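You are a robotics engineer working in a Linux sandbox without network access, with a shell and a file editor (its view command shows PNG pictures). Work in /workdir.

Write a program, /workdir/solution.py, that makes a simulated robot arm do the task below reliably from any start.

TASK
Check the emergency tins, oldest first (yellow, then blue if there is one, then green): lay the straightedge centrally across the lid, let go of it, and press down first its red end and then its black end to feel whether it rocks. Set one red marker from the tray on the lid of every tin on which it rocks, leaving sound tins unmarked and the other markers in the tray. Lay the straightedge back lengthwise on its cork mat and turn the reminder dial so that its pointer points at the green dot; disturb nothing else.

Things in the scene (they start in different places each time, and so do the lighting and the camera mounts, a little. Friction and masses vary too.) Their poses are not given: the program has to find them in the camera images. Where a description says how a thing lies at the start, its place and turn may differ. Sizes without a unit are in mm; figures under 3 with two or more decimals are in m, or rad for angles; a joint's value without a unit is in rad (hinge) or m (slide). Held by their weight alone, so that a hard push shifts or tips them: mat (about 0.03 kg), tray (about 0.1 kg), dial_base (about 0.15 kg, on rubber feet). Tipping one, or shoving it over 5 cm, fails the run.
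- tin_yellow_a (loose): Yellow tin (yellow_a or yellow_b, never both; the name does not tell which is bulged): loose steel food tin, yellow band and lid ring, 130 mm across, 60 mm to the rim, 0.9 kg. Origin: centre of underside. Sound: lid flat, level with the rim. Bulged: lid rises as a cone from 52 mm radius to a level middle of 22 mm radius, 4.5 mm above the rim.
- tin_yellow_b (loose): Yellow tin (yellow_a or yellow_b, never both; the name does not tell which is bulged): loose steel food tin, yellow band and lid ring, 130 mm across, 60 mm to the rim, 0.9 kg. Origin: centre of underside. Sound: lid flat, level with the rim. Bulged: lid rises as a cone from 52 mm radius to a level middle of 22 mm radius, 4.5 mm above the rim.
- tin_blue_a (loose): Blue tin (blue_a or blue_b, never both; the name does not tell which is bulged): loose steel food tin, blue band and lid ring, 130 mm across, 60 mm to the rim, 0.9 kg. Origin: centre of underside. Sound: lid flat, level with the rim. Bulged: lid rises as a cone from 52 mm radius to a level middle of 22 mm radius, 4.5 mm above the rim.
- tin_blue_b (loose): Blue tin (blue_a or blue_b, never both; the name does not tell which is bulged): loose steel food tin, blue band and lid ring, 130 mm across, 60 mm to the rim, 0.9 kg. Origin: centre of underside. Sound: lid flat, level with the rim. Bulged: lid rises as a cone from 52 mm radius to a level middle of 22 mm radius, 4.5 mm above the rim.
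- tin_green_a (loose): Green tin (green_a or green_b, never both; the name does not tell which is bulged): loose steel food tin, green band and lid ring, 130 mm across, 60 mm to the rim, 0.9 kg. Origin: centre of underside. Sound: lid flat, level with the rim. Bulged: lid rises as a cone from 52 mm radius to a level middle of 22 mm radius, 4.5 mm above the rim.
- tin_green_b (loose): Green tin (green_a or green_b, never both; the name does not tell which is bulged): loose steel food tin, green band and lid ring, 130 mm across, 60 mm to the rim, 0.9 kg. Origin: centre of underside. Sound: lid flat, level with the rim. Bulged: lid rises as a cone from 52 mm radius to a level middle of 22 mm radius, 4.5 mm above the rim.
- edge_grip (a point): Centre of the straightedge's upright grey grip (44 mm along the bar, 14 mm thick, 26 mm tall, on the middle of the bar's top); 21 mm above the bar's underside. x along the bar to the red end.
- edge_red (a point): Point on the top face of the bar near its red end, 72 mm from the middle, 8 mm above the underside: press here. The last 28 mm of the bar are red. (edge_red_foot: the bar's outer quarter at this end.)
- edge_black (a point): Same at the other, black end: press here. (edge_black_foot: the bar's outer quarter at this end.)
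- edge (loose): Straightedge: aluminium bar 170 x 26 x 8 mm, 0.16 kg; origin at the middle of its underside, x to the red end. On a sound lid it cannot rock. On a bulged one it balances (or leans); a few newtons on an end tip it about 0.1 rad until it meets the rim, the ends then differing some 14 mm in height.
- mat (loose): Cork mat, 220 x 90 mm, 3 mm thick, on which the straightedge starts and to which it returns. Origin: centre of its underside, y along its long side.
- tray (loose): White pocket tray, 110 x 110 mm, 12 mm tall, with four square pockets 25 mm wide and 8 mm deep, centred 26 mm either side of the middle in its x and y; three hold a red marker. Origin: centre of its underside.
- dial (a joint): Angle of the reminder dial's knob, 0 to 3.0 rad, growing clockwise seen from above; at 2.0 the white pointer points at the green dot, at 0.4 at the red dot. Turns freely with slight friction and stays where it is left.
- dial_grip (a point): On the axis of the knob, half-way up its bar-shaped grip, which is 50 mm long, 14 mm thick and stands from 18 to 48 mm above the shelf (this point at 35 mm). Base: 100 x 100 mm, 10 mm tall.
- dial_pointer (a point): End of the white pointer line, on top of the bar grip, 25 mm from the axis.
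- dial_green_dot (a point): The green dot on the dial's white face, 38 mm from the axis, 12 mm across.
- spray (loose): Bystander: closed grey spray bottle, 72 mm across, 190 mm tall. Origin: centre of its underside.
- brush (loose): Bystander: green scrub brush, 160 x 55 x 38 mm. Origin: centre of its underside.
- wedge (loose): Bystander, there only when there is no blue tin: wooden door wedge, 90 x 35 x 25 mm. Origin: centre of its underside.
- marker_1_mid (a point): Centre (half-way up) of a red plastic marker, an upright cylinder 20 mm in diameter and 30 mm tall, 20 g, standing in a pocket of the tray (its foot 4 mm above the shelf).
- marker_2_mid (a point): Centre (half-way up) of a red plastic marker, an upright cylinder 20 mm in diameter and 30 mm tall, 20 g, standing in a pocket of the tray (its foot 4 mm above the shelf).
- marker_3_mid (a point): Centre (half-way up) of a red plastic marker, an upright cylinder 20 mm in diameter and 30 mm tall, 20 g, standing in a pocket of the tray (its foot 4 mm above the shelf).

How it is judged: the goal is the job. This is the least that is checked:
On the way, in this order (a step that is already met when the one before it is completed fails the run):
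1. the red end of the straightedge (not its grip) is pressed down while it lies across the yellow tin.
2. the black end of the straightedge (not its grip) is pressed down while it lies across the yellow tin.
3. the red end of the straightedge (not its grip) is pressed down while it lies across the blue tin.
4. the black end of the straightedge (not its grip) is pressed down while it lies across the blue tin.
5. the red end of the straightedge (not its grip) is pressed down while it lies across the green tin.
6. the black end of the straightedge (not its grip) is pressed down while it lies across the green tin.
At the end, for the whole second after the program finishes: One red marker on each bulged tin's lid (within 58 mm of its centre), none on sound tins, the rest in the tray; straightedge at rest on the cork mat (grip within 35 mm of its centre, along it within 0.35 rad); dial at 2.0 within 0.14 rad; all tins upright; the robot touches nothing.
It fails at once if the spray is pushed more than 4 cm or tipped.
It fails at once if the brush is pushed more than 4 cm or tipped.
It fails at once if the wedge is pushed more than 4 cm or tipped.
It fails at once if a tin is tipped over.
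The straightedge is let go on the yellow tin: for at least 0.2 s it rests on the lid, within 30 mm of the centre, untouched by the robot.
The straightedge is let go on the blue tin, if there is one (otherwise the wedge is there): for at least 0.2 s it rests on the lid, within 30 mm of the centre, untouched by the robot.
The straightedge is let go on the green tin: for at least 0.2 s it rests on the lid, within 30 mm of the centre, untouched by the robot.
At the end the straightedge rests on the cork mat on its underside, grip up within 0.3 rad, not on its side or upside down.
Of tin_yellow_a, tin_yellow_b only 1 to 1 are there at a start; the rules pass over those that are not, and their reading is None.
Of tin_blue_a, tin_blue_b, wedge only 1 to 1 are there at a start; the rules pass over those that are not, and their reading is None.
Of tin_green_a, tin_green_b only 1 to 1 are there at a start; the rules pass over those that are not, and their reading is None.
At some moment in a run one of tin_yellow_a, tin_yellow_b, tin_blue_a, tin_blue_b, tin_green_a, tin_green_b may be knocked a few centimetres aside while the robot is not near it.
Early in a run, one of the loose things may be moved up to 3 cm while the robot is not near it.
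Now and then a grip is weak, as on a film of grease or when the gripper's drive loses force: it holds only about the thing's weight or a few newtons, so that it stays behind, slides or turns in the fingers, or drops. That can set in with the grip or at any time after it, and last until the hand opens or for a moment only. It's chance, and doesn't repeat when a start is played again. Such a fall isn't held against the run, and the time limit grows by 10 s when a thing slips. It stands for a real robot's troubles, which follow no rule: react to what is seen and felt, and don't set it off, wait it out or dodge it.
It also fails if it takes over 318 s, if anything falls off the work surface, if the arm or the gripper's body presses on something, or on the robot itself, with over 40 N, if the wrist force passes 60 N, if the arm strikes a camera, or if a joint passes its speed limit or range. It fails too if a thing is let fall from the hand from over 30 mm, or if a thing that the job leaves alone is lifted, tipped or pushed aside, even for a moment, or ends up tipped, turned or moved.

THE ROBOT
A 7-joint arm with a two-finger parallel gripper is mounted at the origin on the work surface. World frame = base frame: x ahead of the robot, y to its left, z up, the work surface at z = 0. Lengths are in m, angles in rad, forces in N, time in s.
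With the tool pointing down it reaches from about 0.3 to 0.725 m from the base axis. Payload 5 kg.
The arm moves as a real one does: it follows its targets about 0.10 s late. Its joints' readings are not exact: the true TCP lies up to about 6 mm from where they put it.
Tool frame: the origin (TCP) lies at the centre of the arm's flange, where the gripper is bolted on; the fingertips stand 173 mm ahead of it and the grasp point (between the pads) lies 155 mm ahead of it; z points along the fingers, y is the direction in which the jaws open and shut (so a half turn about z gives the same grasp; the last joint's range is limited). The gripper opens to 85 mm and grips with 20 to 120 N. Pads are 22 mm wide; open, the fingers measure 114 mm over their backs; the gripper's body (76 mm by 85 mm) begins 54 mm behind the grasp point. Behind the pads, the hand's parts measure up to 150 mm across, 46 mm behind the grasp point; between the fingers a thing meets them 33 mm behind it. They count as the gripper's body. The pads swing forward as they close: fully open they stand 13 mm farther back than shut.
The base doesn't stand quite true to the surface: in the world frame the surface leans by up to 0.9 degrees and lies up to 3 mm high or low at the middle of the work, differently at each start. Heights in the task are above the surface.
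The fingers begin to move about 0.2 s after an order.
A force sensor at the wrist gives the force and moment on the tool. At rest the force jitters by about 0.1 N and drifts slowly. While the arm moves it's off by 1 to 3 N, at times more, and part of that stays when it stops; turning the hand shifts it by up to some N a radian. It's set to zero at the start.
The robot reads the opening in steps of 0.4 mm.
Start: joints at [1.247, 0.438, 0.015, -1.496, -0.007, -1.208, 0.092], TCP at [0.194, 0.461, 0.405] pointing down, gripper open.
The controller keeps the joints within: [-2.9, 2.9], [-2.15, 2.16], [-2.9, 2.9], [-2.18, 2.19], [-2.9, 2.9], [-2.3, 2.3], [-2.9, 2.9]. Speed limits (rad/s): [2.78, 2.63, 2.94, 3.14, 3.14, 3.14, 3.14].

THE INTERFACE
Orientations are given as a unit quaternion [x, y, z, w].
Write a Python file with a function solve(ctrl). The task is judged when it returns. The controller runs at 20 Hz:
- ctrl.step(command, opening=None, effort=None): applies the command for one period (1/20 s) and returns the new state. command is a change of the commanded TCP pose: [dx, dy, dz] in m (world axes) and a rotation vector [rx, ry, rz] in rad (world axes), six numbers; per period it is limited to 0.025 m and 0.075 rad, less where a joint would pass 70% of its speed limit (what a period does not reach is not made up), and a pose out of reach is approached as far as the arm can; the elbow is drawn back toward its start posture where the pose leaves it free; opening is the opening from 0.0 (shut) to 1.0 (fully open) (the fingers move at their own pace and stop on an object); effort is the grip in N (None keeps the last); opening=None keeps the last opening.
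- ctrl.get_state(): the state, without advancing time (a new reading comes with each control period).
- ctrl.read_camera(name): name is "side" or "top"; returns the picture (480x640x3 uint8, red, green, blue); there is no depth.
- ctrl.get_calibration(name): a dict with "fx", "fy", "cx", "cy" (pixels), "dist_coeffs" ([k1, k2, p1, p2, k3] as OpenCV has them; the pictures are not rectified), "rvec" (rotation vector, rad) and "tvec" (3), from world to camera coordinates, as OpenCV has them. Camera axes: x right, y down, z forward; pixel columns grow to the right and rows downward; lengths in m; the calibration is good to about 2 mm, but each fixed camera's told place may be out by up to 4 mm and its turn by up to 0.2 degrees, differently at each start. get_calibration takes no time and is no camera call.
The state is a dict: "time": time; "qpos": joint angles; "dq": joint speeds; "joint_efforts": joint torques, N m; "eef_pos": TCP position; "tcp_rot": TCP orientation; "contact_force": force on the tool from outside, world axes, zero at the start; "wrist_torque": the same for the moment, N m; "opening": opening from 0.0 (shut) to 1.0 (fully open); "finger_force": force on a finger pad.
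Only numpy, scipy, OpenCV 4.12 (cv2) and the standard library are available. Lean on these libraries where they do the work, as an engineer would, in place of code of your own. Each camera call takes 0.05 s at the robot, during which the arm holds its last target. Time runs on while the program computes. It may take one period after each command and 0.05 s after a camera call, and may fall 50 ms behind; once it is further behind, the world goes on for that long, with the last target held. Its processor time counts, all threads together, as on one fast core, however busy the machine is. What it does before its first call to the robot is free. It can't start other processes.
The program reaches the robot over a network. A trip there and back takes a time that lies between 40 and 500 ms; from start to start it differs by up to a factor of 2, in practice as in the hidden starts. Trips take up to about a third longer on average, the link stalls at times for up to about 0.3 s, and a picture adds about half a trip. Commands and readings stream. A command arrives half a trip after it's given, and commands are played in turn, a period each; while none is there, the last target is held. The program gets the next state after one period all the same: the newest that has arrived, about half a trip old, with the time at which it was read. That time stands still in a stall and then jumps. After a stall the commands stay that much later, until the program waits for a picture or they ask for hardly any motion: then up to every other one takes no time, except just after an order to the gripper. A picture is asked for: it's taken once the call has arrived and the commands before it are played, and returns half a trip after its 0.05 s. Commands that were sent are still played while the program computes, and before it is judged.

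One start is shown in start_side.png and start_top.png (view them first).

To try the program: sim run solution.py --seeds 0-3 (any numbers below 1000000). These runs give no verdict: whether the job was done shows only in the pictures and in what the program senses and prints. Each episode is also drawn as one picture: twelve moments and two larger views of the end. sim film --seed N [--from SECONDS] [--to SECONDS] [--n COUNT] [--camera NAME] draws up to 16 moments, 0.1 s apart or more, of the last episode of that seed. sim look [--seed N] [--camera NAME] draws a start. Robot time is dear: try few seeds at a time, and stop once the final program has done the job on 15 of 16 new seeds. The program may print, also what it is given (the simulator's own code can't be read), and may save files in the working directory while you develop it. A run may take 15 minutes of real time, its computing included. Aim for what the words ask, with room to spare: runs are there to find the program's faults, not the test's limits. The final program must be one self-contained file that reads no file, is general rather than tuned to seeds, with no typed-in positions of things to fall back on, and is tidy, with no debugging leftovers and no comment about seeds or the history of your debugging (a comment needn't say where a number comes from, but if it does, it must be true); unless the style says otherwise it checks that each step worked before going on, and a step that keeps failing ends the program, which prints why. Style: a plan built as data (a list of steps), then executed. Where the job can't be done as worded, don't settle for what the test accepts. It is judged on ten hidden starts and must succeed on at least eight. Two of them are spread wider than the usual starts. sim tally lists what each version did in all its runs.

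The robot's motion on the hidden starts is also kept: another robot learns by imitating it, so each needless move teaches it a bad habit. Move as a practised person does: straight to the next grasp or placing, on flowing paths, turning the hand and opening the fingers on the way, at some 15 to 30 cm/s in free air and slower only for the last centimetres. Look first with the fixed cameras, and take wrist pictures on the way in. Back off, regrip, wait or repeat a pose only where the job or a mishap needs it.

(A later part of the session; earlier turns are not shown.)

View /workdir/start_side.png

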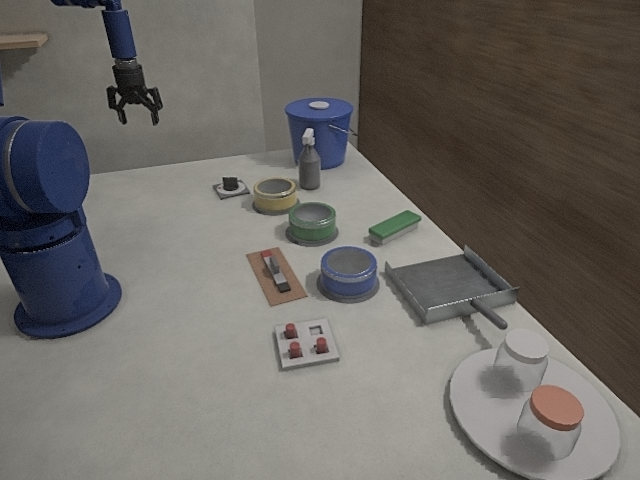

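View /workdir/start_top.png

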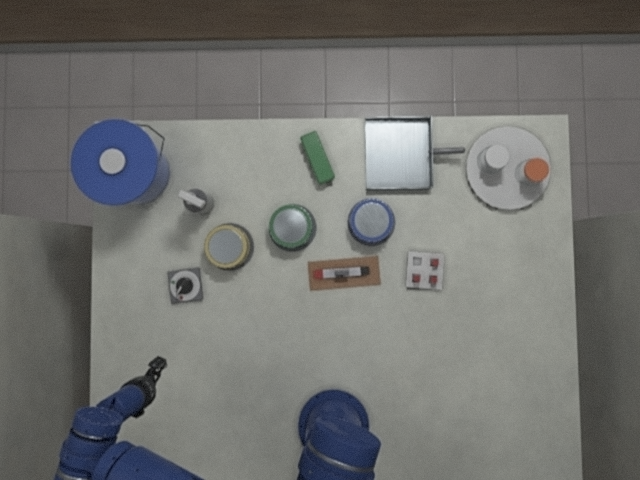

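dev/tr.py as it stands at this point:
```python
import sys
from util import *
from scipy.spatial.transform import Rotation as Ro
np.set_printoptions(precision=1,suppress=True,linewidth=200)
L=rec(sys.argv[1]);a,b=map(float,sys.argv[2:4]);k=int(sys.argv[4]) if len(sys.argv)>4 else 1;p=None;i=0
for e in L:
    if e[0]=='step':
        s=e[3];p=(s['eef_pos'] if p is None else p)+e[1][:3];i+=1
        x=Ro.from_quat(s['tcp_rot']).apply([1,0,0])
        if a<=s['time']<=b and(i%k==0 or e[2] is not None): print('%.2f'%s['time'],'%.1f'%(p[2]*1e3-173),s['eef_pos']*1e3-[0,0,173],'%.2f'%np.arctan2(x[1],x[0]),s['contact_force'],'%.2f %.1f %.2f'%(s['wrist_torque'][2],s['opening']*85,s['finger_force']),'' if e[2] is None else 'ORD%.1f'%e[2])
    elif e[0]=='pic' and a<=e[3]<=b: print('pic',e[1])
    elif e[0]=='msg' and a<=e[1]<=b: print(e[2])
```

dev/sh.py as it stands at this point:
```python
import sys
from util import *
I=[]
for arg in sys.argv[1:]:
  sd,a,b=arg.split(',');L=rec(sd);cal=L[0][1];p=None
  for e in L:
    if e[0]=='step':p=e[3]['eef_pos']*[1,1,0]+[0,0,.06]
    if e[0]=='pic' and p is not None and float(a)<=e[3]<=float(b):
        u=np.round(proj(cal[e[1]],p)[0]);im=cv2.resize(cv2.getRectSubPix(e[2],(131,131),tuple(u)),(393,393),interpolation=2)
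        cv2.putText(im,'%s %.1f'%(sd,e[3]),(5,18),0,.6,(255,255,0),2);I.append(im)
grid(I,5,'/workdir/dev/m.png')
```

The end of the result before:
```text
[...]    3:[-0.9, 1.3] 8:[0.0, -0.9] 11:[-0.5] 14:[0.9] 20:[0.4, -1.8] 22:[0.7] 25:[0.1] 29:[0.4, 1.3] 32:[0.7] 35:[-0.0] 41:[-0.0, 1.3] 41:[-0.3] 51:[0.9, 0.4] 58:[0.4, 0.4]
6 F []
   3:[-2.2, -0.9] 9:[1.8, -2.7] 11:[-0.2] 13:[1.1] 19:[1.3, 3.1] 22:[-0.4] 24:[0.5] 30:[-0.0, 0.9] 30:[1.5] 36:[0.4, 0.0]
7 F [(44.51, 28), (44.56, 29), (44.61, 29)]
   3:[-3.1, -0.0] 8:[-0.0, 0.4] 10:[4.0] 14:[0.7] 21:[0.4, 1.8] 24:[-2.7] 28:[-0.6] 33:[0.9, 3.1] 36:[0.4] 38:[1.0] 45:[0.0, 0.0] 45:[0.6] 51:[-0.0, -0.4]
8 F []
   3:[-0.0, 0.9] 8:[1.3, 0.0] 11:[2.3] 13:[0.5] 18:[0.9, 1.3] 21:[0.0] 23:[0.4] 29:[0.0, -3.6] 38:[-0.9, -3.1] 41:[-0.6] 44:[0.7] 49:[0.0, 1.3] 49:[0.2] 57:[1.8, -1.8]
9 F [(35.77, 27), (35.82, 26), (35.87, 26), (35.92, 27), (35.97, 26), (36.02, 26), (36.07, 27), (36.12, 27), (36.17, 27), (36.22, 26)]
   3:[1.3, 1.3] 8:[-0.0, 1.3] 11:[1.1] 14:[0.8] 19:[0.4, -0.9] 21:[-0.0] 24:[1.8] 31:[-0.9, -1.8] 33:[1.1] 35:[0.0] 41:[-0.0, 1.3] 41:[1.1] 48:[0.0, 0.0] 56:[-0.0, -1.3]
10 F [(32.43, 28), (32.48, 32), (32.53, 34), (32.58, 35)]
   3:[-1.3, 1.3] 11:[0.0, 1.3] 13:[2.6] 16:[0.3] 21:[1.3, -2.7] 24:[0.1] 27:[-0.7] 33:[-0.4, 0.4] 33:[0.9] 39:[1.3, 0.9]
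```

```bash
cd /workdir/dev; (python3 tr.py 8 23.3 25.8;echo; python3 tr.py 10 31.9 32.7;echo;python3 tr.py 5 43.8 45.6;echo; python3 tr.py 4 39.3 43.8 3)|tr -s ' '; python3 sh.py 8,18,19 8,24,39 9,41,42
```

View /workdir/dev/m.png

```text
23.32 72.5 [735. 63.6 75.4] 0.47 [-0.4 0.1 -0.3] 0.00 0.0 0.00 
23.38 72.3 [735. 63.7 75.1] 0.47 [-0.3 0.5 -0.1] -0.02 0.0 0.00 
23.43 72.1 [735. 63.9 74.9] 0.47 [-0.3 0.7 0. ] -0.02 0.0 0.00 
23.48 71.8 [735. 64. 74.6] 0.47 [-0.1 0.7 0.1] -0.00 0.0 0.00 
23.52 71.5 [735. 64.1 74.2] 0.47 [-0.1 0.2 -0.4] -0.01 0.0 0.00 
23.57 71.1 [734.9 64.3 73.6] 0.47 [-0.2 0.3 0.6] -0.01 0.0 0.00 
23.62 70.6 [734.9 64.3 73. ] 0.47 [-1.9 1.2 14.4] -0.00 0.0 7.15 
23.68 73.2 [735. 64.4 73. ] 0.47 [-2.2 2.4 20.5] -0.00 0.0 10.19 
23.73 73.4 [735. 64.4 73. ] 0.47 [-2.8 2. 20.3] -0.01 0.0 10.18 
23.77 73.6 [735. 64.4 73. ] 0.47 [-3.9 1.2 20.2] 0.00 0.0 10.12 
23.82 73.8 [735. 64.5 73. ] 0.47 [-4.2 -0.7 19.5] -0.01 0.0 9.81 
23.88 74.0 [735.1 64.6 73. ] 0.47 [-4.1 -1.5 18.6] -0.03 0.0 9.35 
blue tin, black end: gave way 0.0 mm
23.93 74.1 [735.1 64.7 73. ] 0.47 [-3.6 -1.9 18.4] -0.03 0.0 9.25 
23.98 74.5 [735.2 64.8 73. ] 0.47 [-3.6 -2.1 18.5] -0.02 0.0 9.21 
24.02 75.5 [735.2 64.8 73. ] 0.47 [-3.5 -2.4 18.4] -0.01 0.0 9.18 
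24.07 77.0 [735.2 64.9 73. ] 0.47 [-3.4 -2.6 18.3] 0.01 0.0 9.17 
24.12 79.0 [735.3 65. 73. ] 0.47 [-3.2 -2.8 18.5] -0.00 0.0 9.19 
24.18 80.9 [735.3 65.2 73. ] 0.47 [-3.1 -3.2 18.8] 0.01 0.0 9.27 
24.23 82.3 [735.3 65.3 73. ] 0.47 [ 1.4 -3.3 18.3] 0.02 0.0 9.24 ORD0.4
24.27 83.1 [735.2 65.5 73.1] 0.47 [ 0.4 -2.4 11.4] 0.03 0.0 5.92 
24.32 83.3 [734.7 65.6 73.5] 0.47 [0. 0.3 0.6] -0.01 0.0 0.00 
24.38 83.2 [732.2 66.2 73.3] 0.48 [-1.5 0.7 0. ] -0.00 0.0 0.00 
24.43 83.0 [729.6 67.1 73. ] 0.48 [ 3.6 1.1 17.2] 0.03 0.0 8.93 
24.48 80.5 [726.3 66.8 73.3] 0.48 [ 2.9 3.2 10.7] -0.05 4.8 5.10 
24.52 78.0 [721.7 64.9 73.7] 0.48 [ 0.4 1.3 -0.3] -0.00 12.2 0.00 
lay_edge green: the hand bumped into something
24.57 78.1 [718.3 62. 75.7] 0.48 [-4. -0.8 -2.1] -0.02 19.5 0.00 
24.62 78.5 [720.8 61.4 78.9] 0.47 [-0.8 1.9 -1.4] 0.00 26.9 0.00 
24.68 79.4 [725.6 61.9 82.2] 0.47 [ 0.8 -0.3 0.4] 0.02 34.2 0.00 
24.73 80.6 [729.2 63.9 82.2] 0.46 [ 1.3 -0. -0. ] -0.00 37.9 0.00 
24.77 81.9 [729.9 66.2 79.7] 0.46 [-1.1 -0.4 -0.2] -0.02 37.9 0.00 
24.82 82.8 [729.1 67.7 77.4] 0.47 [-1. 0.7 -1.2] -0.01 37.9 0.00 ORD0.4
24.88 83.2 [728.5 67.8 76.9] 0.47 [ 0.8 -0.2 0.9] -0.01 37.9 0.00 
24.93 83.2 [726.6 68.3 75.8] 0.47 [0.5 0.2 0. ] -0.01 37.9 0.00 
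24.98 83.0 [723.3 69.3 74.9] 0.47 [ 0.6 0.7 -0.1] -0.02 37.9 0.00 
25.02 82.8 [720. 70. 74.5] 0.48 [ 1.4 1.8 -0.1] -0.01 37.9 0.00 
25.07 82.5 [716. 68.9 74.8] 0.48 [ 1.1 1.9 -0.9] -0.01 37.9 0.00 
25.12 82.2 [711.6 66.2 75.5] 0.48 [ 0.4 0.4 -0.9] -0.00 37.9 0.00 
25.18 81.9 [706.8 62.5 76.2] 0.48 [ 0.1 0.7 -0.5] -0.01 37.9 0.00 
25.23 81.6 [701.8 58.5 76.8] 0.48 [0.4 1.4 0.2] -0.01 37.9 0.00 
25.27 81.3 [696.3 54.5 77. ] 0.48 [2. 1.6 1.1] -0.01 37.9 0.00 
25.32 81.1 [690.6 50.5 77. ] 0.48 [ 1.3 1.6 -0.5] -0.01 37.9 0.00 
25.38 80.9 [685. 46.7 77. ] 0.48 [0.9 0.4 0.1] -0.01 37.9 0.00 
25.43 80.9 [679.6 43.1 77.2] 0.48 [ 0.2 0.1 -0.4] -0.00 37.9 0.00 
25.48 80.8 [675.2 39.9 77.5] 0.48 [-0.4 1.6 -1.2] -0.02 37.9 0.00 
25.52 80.8 [672. 37.5 78. ] 0.47 [-0.5 1.6 -0.6] -0.01 37.9 0.00 
25.57 81.8 [670.5 36. 78.6] 0.47 [-0.6 -0.1 -0.2] 0.00 37.9 0.00 ORD0.0
pic side
pic top
green: moved by 71 mm

31.98 25.9 [ 481.8 -121.2 27. ] 1.54 [ 0.2 -0.2 -1.6] -0.00 13.3 28.72 
32.03 25.7 [ 481.8 -121.2 26.8] 1.54 [ 0.4 -0. -2.1] 0.00 13.3 28.72 
32.08 25.4 [ 481.8 -121.2 26.6] 1.54 [ 0. -0.2 -1.8] -0.01 13.3 28.72 
32.13 25.2 [ 481.8 -121.2 26.5] 1.54 [-0.1 -0.1 -1.9] 0.01 13.3 28.72 
32.18 25.1 [ 481.9 -121.2 26.4] 1.54 [-0.1 -0.2 -1.8] -0.01 13.3 28.73 
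32.23 25.0 [ 481.9 -121.2 26.3] 1.54 [ 0. 0.4 -0.2] -0.01 13.3 28.96 
32.28 24.8 [ 481.9 -121.2 26.2] 1.54 [-1.2 1.6 12.8] -0.01 13.3 30.69 
32.33 27.7 [ 482. -121.2 26.2] 1.54 [-3.1 2.8 18.3] -0.03 13.3 31.42 ORD0.4
32.38 28.0 [ 482. -121.2 26.1] 1.54 [-5.2 4. 23.3] -0.02 13.3 32.09 
32.43 28.3 [ 482. -121.2 26.1] 1.54 [-6.9 5.1 27.9] -0.03 13.3 32.70 
32.48 28.6 [ 482.1 -121.2 26.1] 1.54 [-8.5 6.6 31.6] -0.02 13.3 33.19 
32.53 28.9 [ 482.1 -121.2 26.1] 1.54 [-10.1 7.5 34.2] -0.01 13.3 33.55 
32.58 29.2 [ 482.1 -121.2 26.1] 1.54 [-10.1 7.2 35.2] -0.02 13.3 33.70 
32.63 29.5 [ 482.2 -121.3 26. ] 1.54 [-1.1 0. -0. ] -0.01 18.0 0.00 
32.68 29.5 [ 482.2 -121.3 25.9] 1.54 [-0. -0.2 0.3] -0.02 25.4 0.00 
32.68 29.5 [ 482.2 -121.3 25.9] 1.54 [-0. -0.2 0.3] -0.02 25.4 0.00 
32.68 29.5 [ 482.2 -121.3 25.9] 1.54 [-0. -0.2 0.3] -0.02 25.4 0.00 

43.83 28.4 [423.8 463.2 36.8] 0.98 [ 0.5 0.4 -0.2] 0.01 37.9 0.00 
43.88 27.9 [423.3 463. 33.1] 0.98 [0.1 0.3 0.1] 0.02 37.9 0.00 
43.92 27.7 [423.2 462.9 30.9] 0.98 [ 0.3 -0.3 0.2] 0.01 37.9 0.00 
43.98 27.6 [423.4 462.9 29.7] 0.98 [ 0.5 -0.3 0.1] -0.01 37.9 0.00 
44.02 28.6 [423.7 462.8 29.3] 0.98 [0.1 0.1 0.2] 0.01 37.9 0.00 ORD0.0
pic side
44.20 28.6 [424.2 462.3 28.3] 0.98 [ 0.1 -0.6 0.3] 0.02 37.9 0.00 
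44.25 28.6 [424.2 462.3 28.2] 0.98 [ 0.2 -0.3 -0.1] 0.00 35.7 0.00 
44.30 28.6 [424.3 462.2 28.2] 0.98 [ 0.4 -0.6 0.2] 0.01 28.4 0.00 
44.35 28.6 [424.3 462. 28. ] 0.98 [ 0.2 -0.4 0.3] 0.01 21.0 0.00 
44.40 28.6 [424.4 462. 27.9] 0.98 [-1.9 -0.3 20.3] 0.00 18.8 26.38 
44.45 29.0 [424.5 462.2 27.8] 0.98 [-4.5 -3.1 28. ] 0.00 18.8 27.05 
44.50 30.6 [424.5 462.3 27.7] 0.98 [-7.1 -4.8 39. ] 0.01 18.8 28.03 
44.55 34.4 [424.5 462.3 27.2] 0.98 [-1.1 -1.5 -2. ] 0.02 18.8 27.16 
44.60 40.6 [424.1 462.1 26.8] 0.98 [ 0. -1. -0.] 0.00 18.8 21.58 
44.65 49.0 [424.1 462.2 27.4] 0.98 [-0.3 -0.8 -1. ] 0.00 19.9 2.81 
mark_if_bulged yellow: the grip went weak
44.70 49.0 [424. 462.4 30.2] 0.98 [ 2.2 1.2 -0.9] 0.00 19.9 1.54 
44.75 48.9 [423.3 461.5 35.5] 0.98 [ 0.5 -2.2 -1.3] 0.01 19.9 0.95 
44.80 48.9 [423.2 461.2 41.7] 0.98 [ 0.9 -1.4 -0.2] -0.01 19.9 0.42 
44.85 48.8 [423.6 461.6 46.8] 0.98 [ 1.1 -0.6 1.4] 0.01 17.3 0.00 
44.90 48.7 [423.9 461.8 49.8] 0.98 [ 0.3 -0.3 1.5] 0.01 9.2 0.00 
mark_if_bulged yellow: it slipped out of the fingers
44.95 48.7 [424. 461.9 50.7] 0.98 [0.1 0.2 0.4] 0.01 1.5 0.00 ORD0.4
45.00 48.7 [424.1 462.1 50.7] 0.98 [ 0.1 -0.2 -0.2] 0.01 0.0 0.00 
45.05 48.7 [424.2 462.3 50.7] 0.98 [-0.2 -0. -0.2] -0.00 0.0 0.00 
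45.10 48.7 [424.3 462.4 50.6] 0.98 [ 0. 0.1 -0.1] -0.00 0.0 0.00 
45.15 48.7 [424.3 462.5 50.6] 0.98 [0. 0. 0.2] -0.00 0.0 0.00 
45.20 48.7 [424.4 462.6 50.5] 0.98 [-0.1 -0. 0.4] 0.01 5.9 0.00 
45.25 48.7 [424.5 462.7 50.4] 0.98 [-0.1 -0. 0.1] -0.00 13.3 0.00 
45.30 48.7 [424.6 462.8 50.3] 0.98 [ 0.1 -0. -0. ] -0.00 20.6 0.00 
45.35 48.7 [424.7 462.9 50.3] 0.98 [ 0.1 -0.1 0.1] 0.01 28.0 0.00 
45.40 48.7 [424.8 463. 50.2] 0.98 [ 0.2 -0.1 0.2] 0.00 35.7 0.00 
pic side
45.58 48.4 [425. 463.3 50. ] 0.98 [ 0.1 -0.1 -0.1] 0.01 37.9 0.00 ORD0.4

39.33 49.1 [ 512.2 -423. 67.7] -0.22 [0.5 0.3 0.3] 0.01 37.9 0.00 
39.38 48.0 [ 512. -422.2 61.7] -0.22 [-0.1 0.2 0.3] -0.01 37.9 0.00 ORD0.2
39.48 46.9 [ 512.3 -419.8 52.6] -0.22 [ 0. 0.4 -1.3] -0.00 37.9 0.00 
39.62 46.0 [ 512.4 -419.9 48.3] -0.22 [ 1.1 1.1 -0.4] 0.01 35.7 0.00 
39.77 44.5 [ 511.6 -420.5 45.7] -0.23 [-0.1 1.7 -0.4] -0.01 15.5 0.22 
39.92 42.7 [ 511.7 -420.5 44.8] -0.29 [-0.4 1. 0.3] 0.03 15.1 1.02 
40.08 41.0 [ 512.1 -420.8 44.8] -0.37 [-0.6 1.4 0.6] 0.03 15.1 0.94 
40.23 39.8 [ 512.3 -420.8 42.9] -0.47 [ 0.4 -1.4 2.8] 0.02 15.1 1.56 
40.38 39.2 [ 510.5 -421.1 40.1] -0.60 [2.3 1.3 4.3] 0.02 15.1 2.12 
40.52 38.7 [ 509.4 -421.1 38.6] -0.77 [1.3 1.7 2.9] 0.05 15.1 2.12 
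40.67 38.1 [ 509.8 -421.3 38. ] -0.95 [1.4 2.3 3.5] 0.04 15.1 2.06 
40.83 37.5 [ 510. -421.5 37.4] -1.13 [0.6 1.3 3. ] 0.04 15.1 2.04 
40.98 37.0 [ 510.2 -421.7 36.8] -1.31 [1.7 2.1 3.7] 0.04 15.1 2.02 
41.12 36.4 [ 510.4 -422. 36.3] -1.49 [0.3 2.7 2.4] 0.06 15.1 2.00 
41.27 35.9 [ 510.6 -422.2 35.7] -1.67 [2.6 0.9 3.8] 0.04 15.1 1.99 
41.42 35.6 [ 510.6 -422.4 35.1] -1.84 [ 2.3 -0.1 4.1] 0.03 15.1 1.97 
pic side
pic top
dial err -0.111 1.76
41.89 35.5 [ 510.7 -421.4 34.3] -1.98 [ 1.4 -0.1 0.7] 0.00 15.1 0.33 
42.04 35.3 [ 510.8 -421.2 34.1] -1.98 [-0.7 -0. 1. ] 0.00 15.1 0.38 
42.19 34.6 [ 513.7 -419. 33.7] -1.99 [ 0.7 -0.5 0.2] -0.00 15.1 0.16 
42.34 33.8 [ 512.3 -419. 34.5] -2.02 [ 0.7 0.6 -0.7] -0.01 15.1 0.42 
42.49 33.2 [ 511.1 -420.3 34.7] -2.05 [0.5 1.7 1.9] 0.00 15.1 1.24 
42.64 33.1 [ 511.2 -420.5 33.8] -2.08 [0. 0.4 2.4] 0.02 15.1 1.13 
pic side
pic top
dial err -0.089 1.13
43.11 32.9 [ 511.8 -420.6 33.7] -2.09 [ 1.2 1.6 -0.3] -0.02 15.1 0.23 
43.26 32.3 [ 511.3 -421. 33.3] -2.10 [ 0.6 -1.3 1.7] 0.03 15.1 1.39 
43.41 31.7 [ 511.7 -420.5 33.1] -2.13 [-0.4 -0.5 2.7] 0.02 15.1 1.27 
43.56 31.6 [ 511.7 -420.8 32.5] -2.17 [2.5 0.8 2.6] 0.03 15.1 1.47 
pic side
pic top
dial err -0.011 1.51
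```

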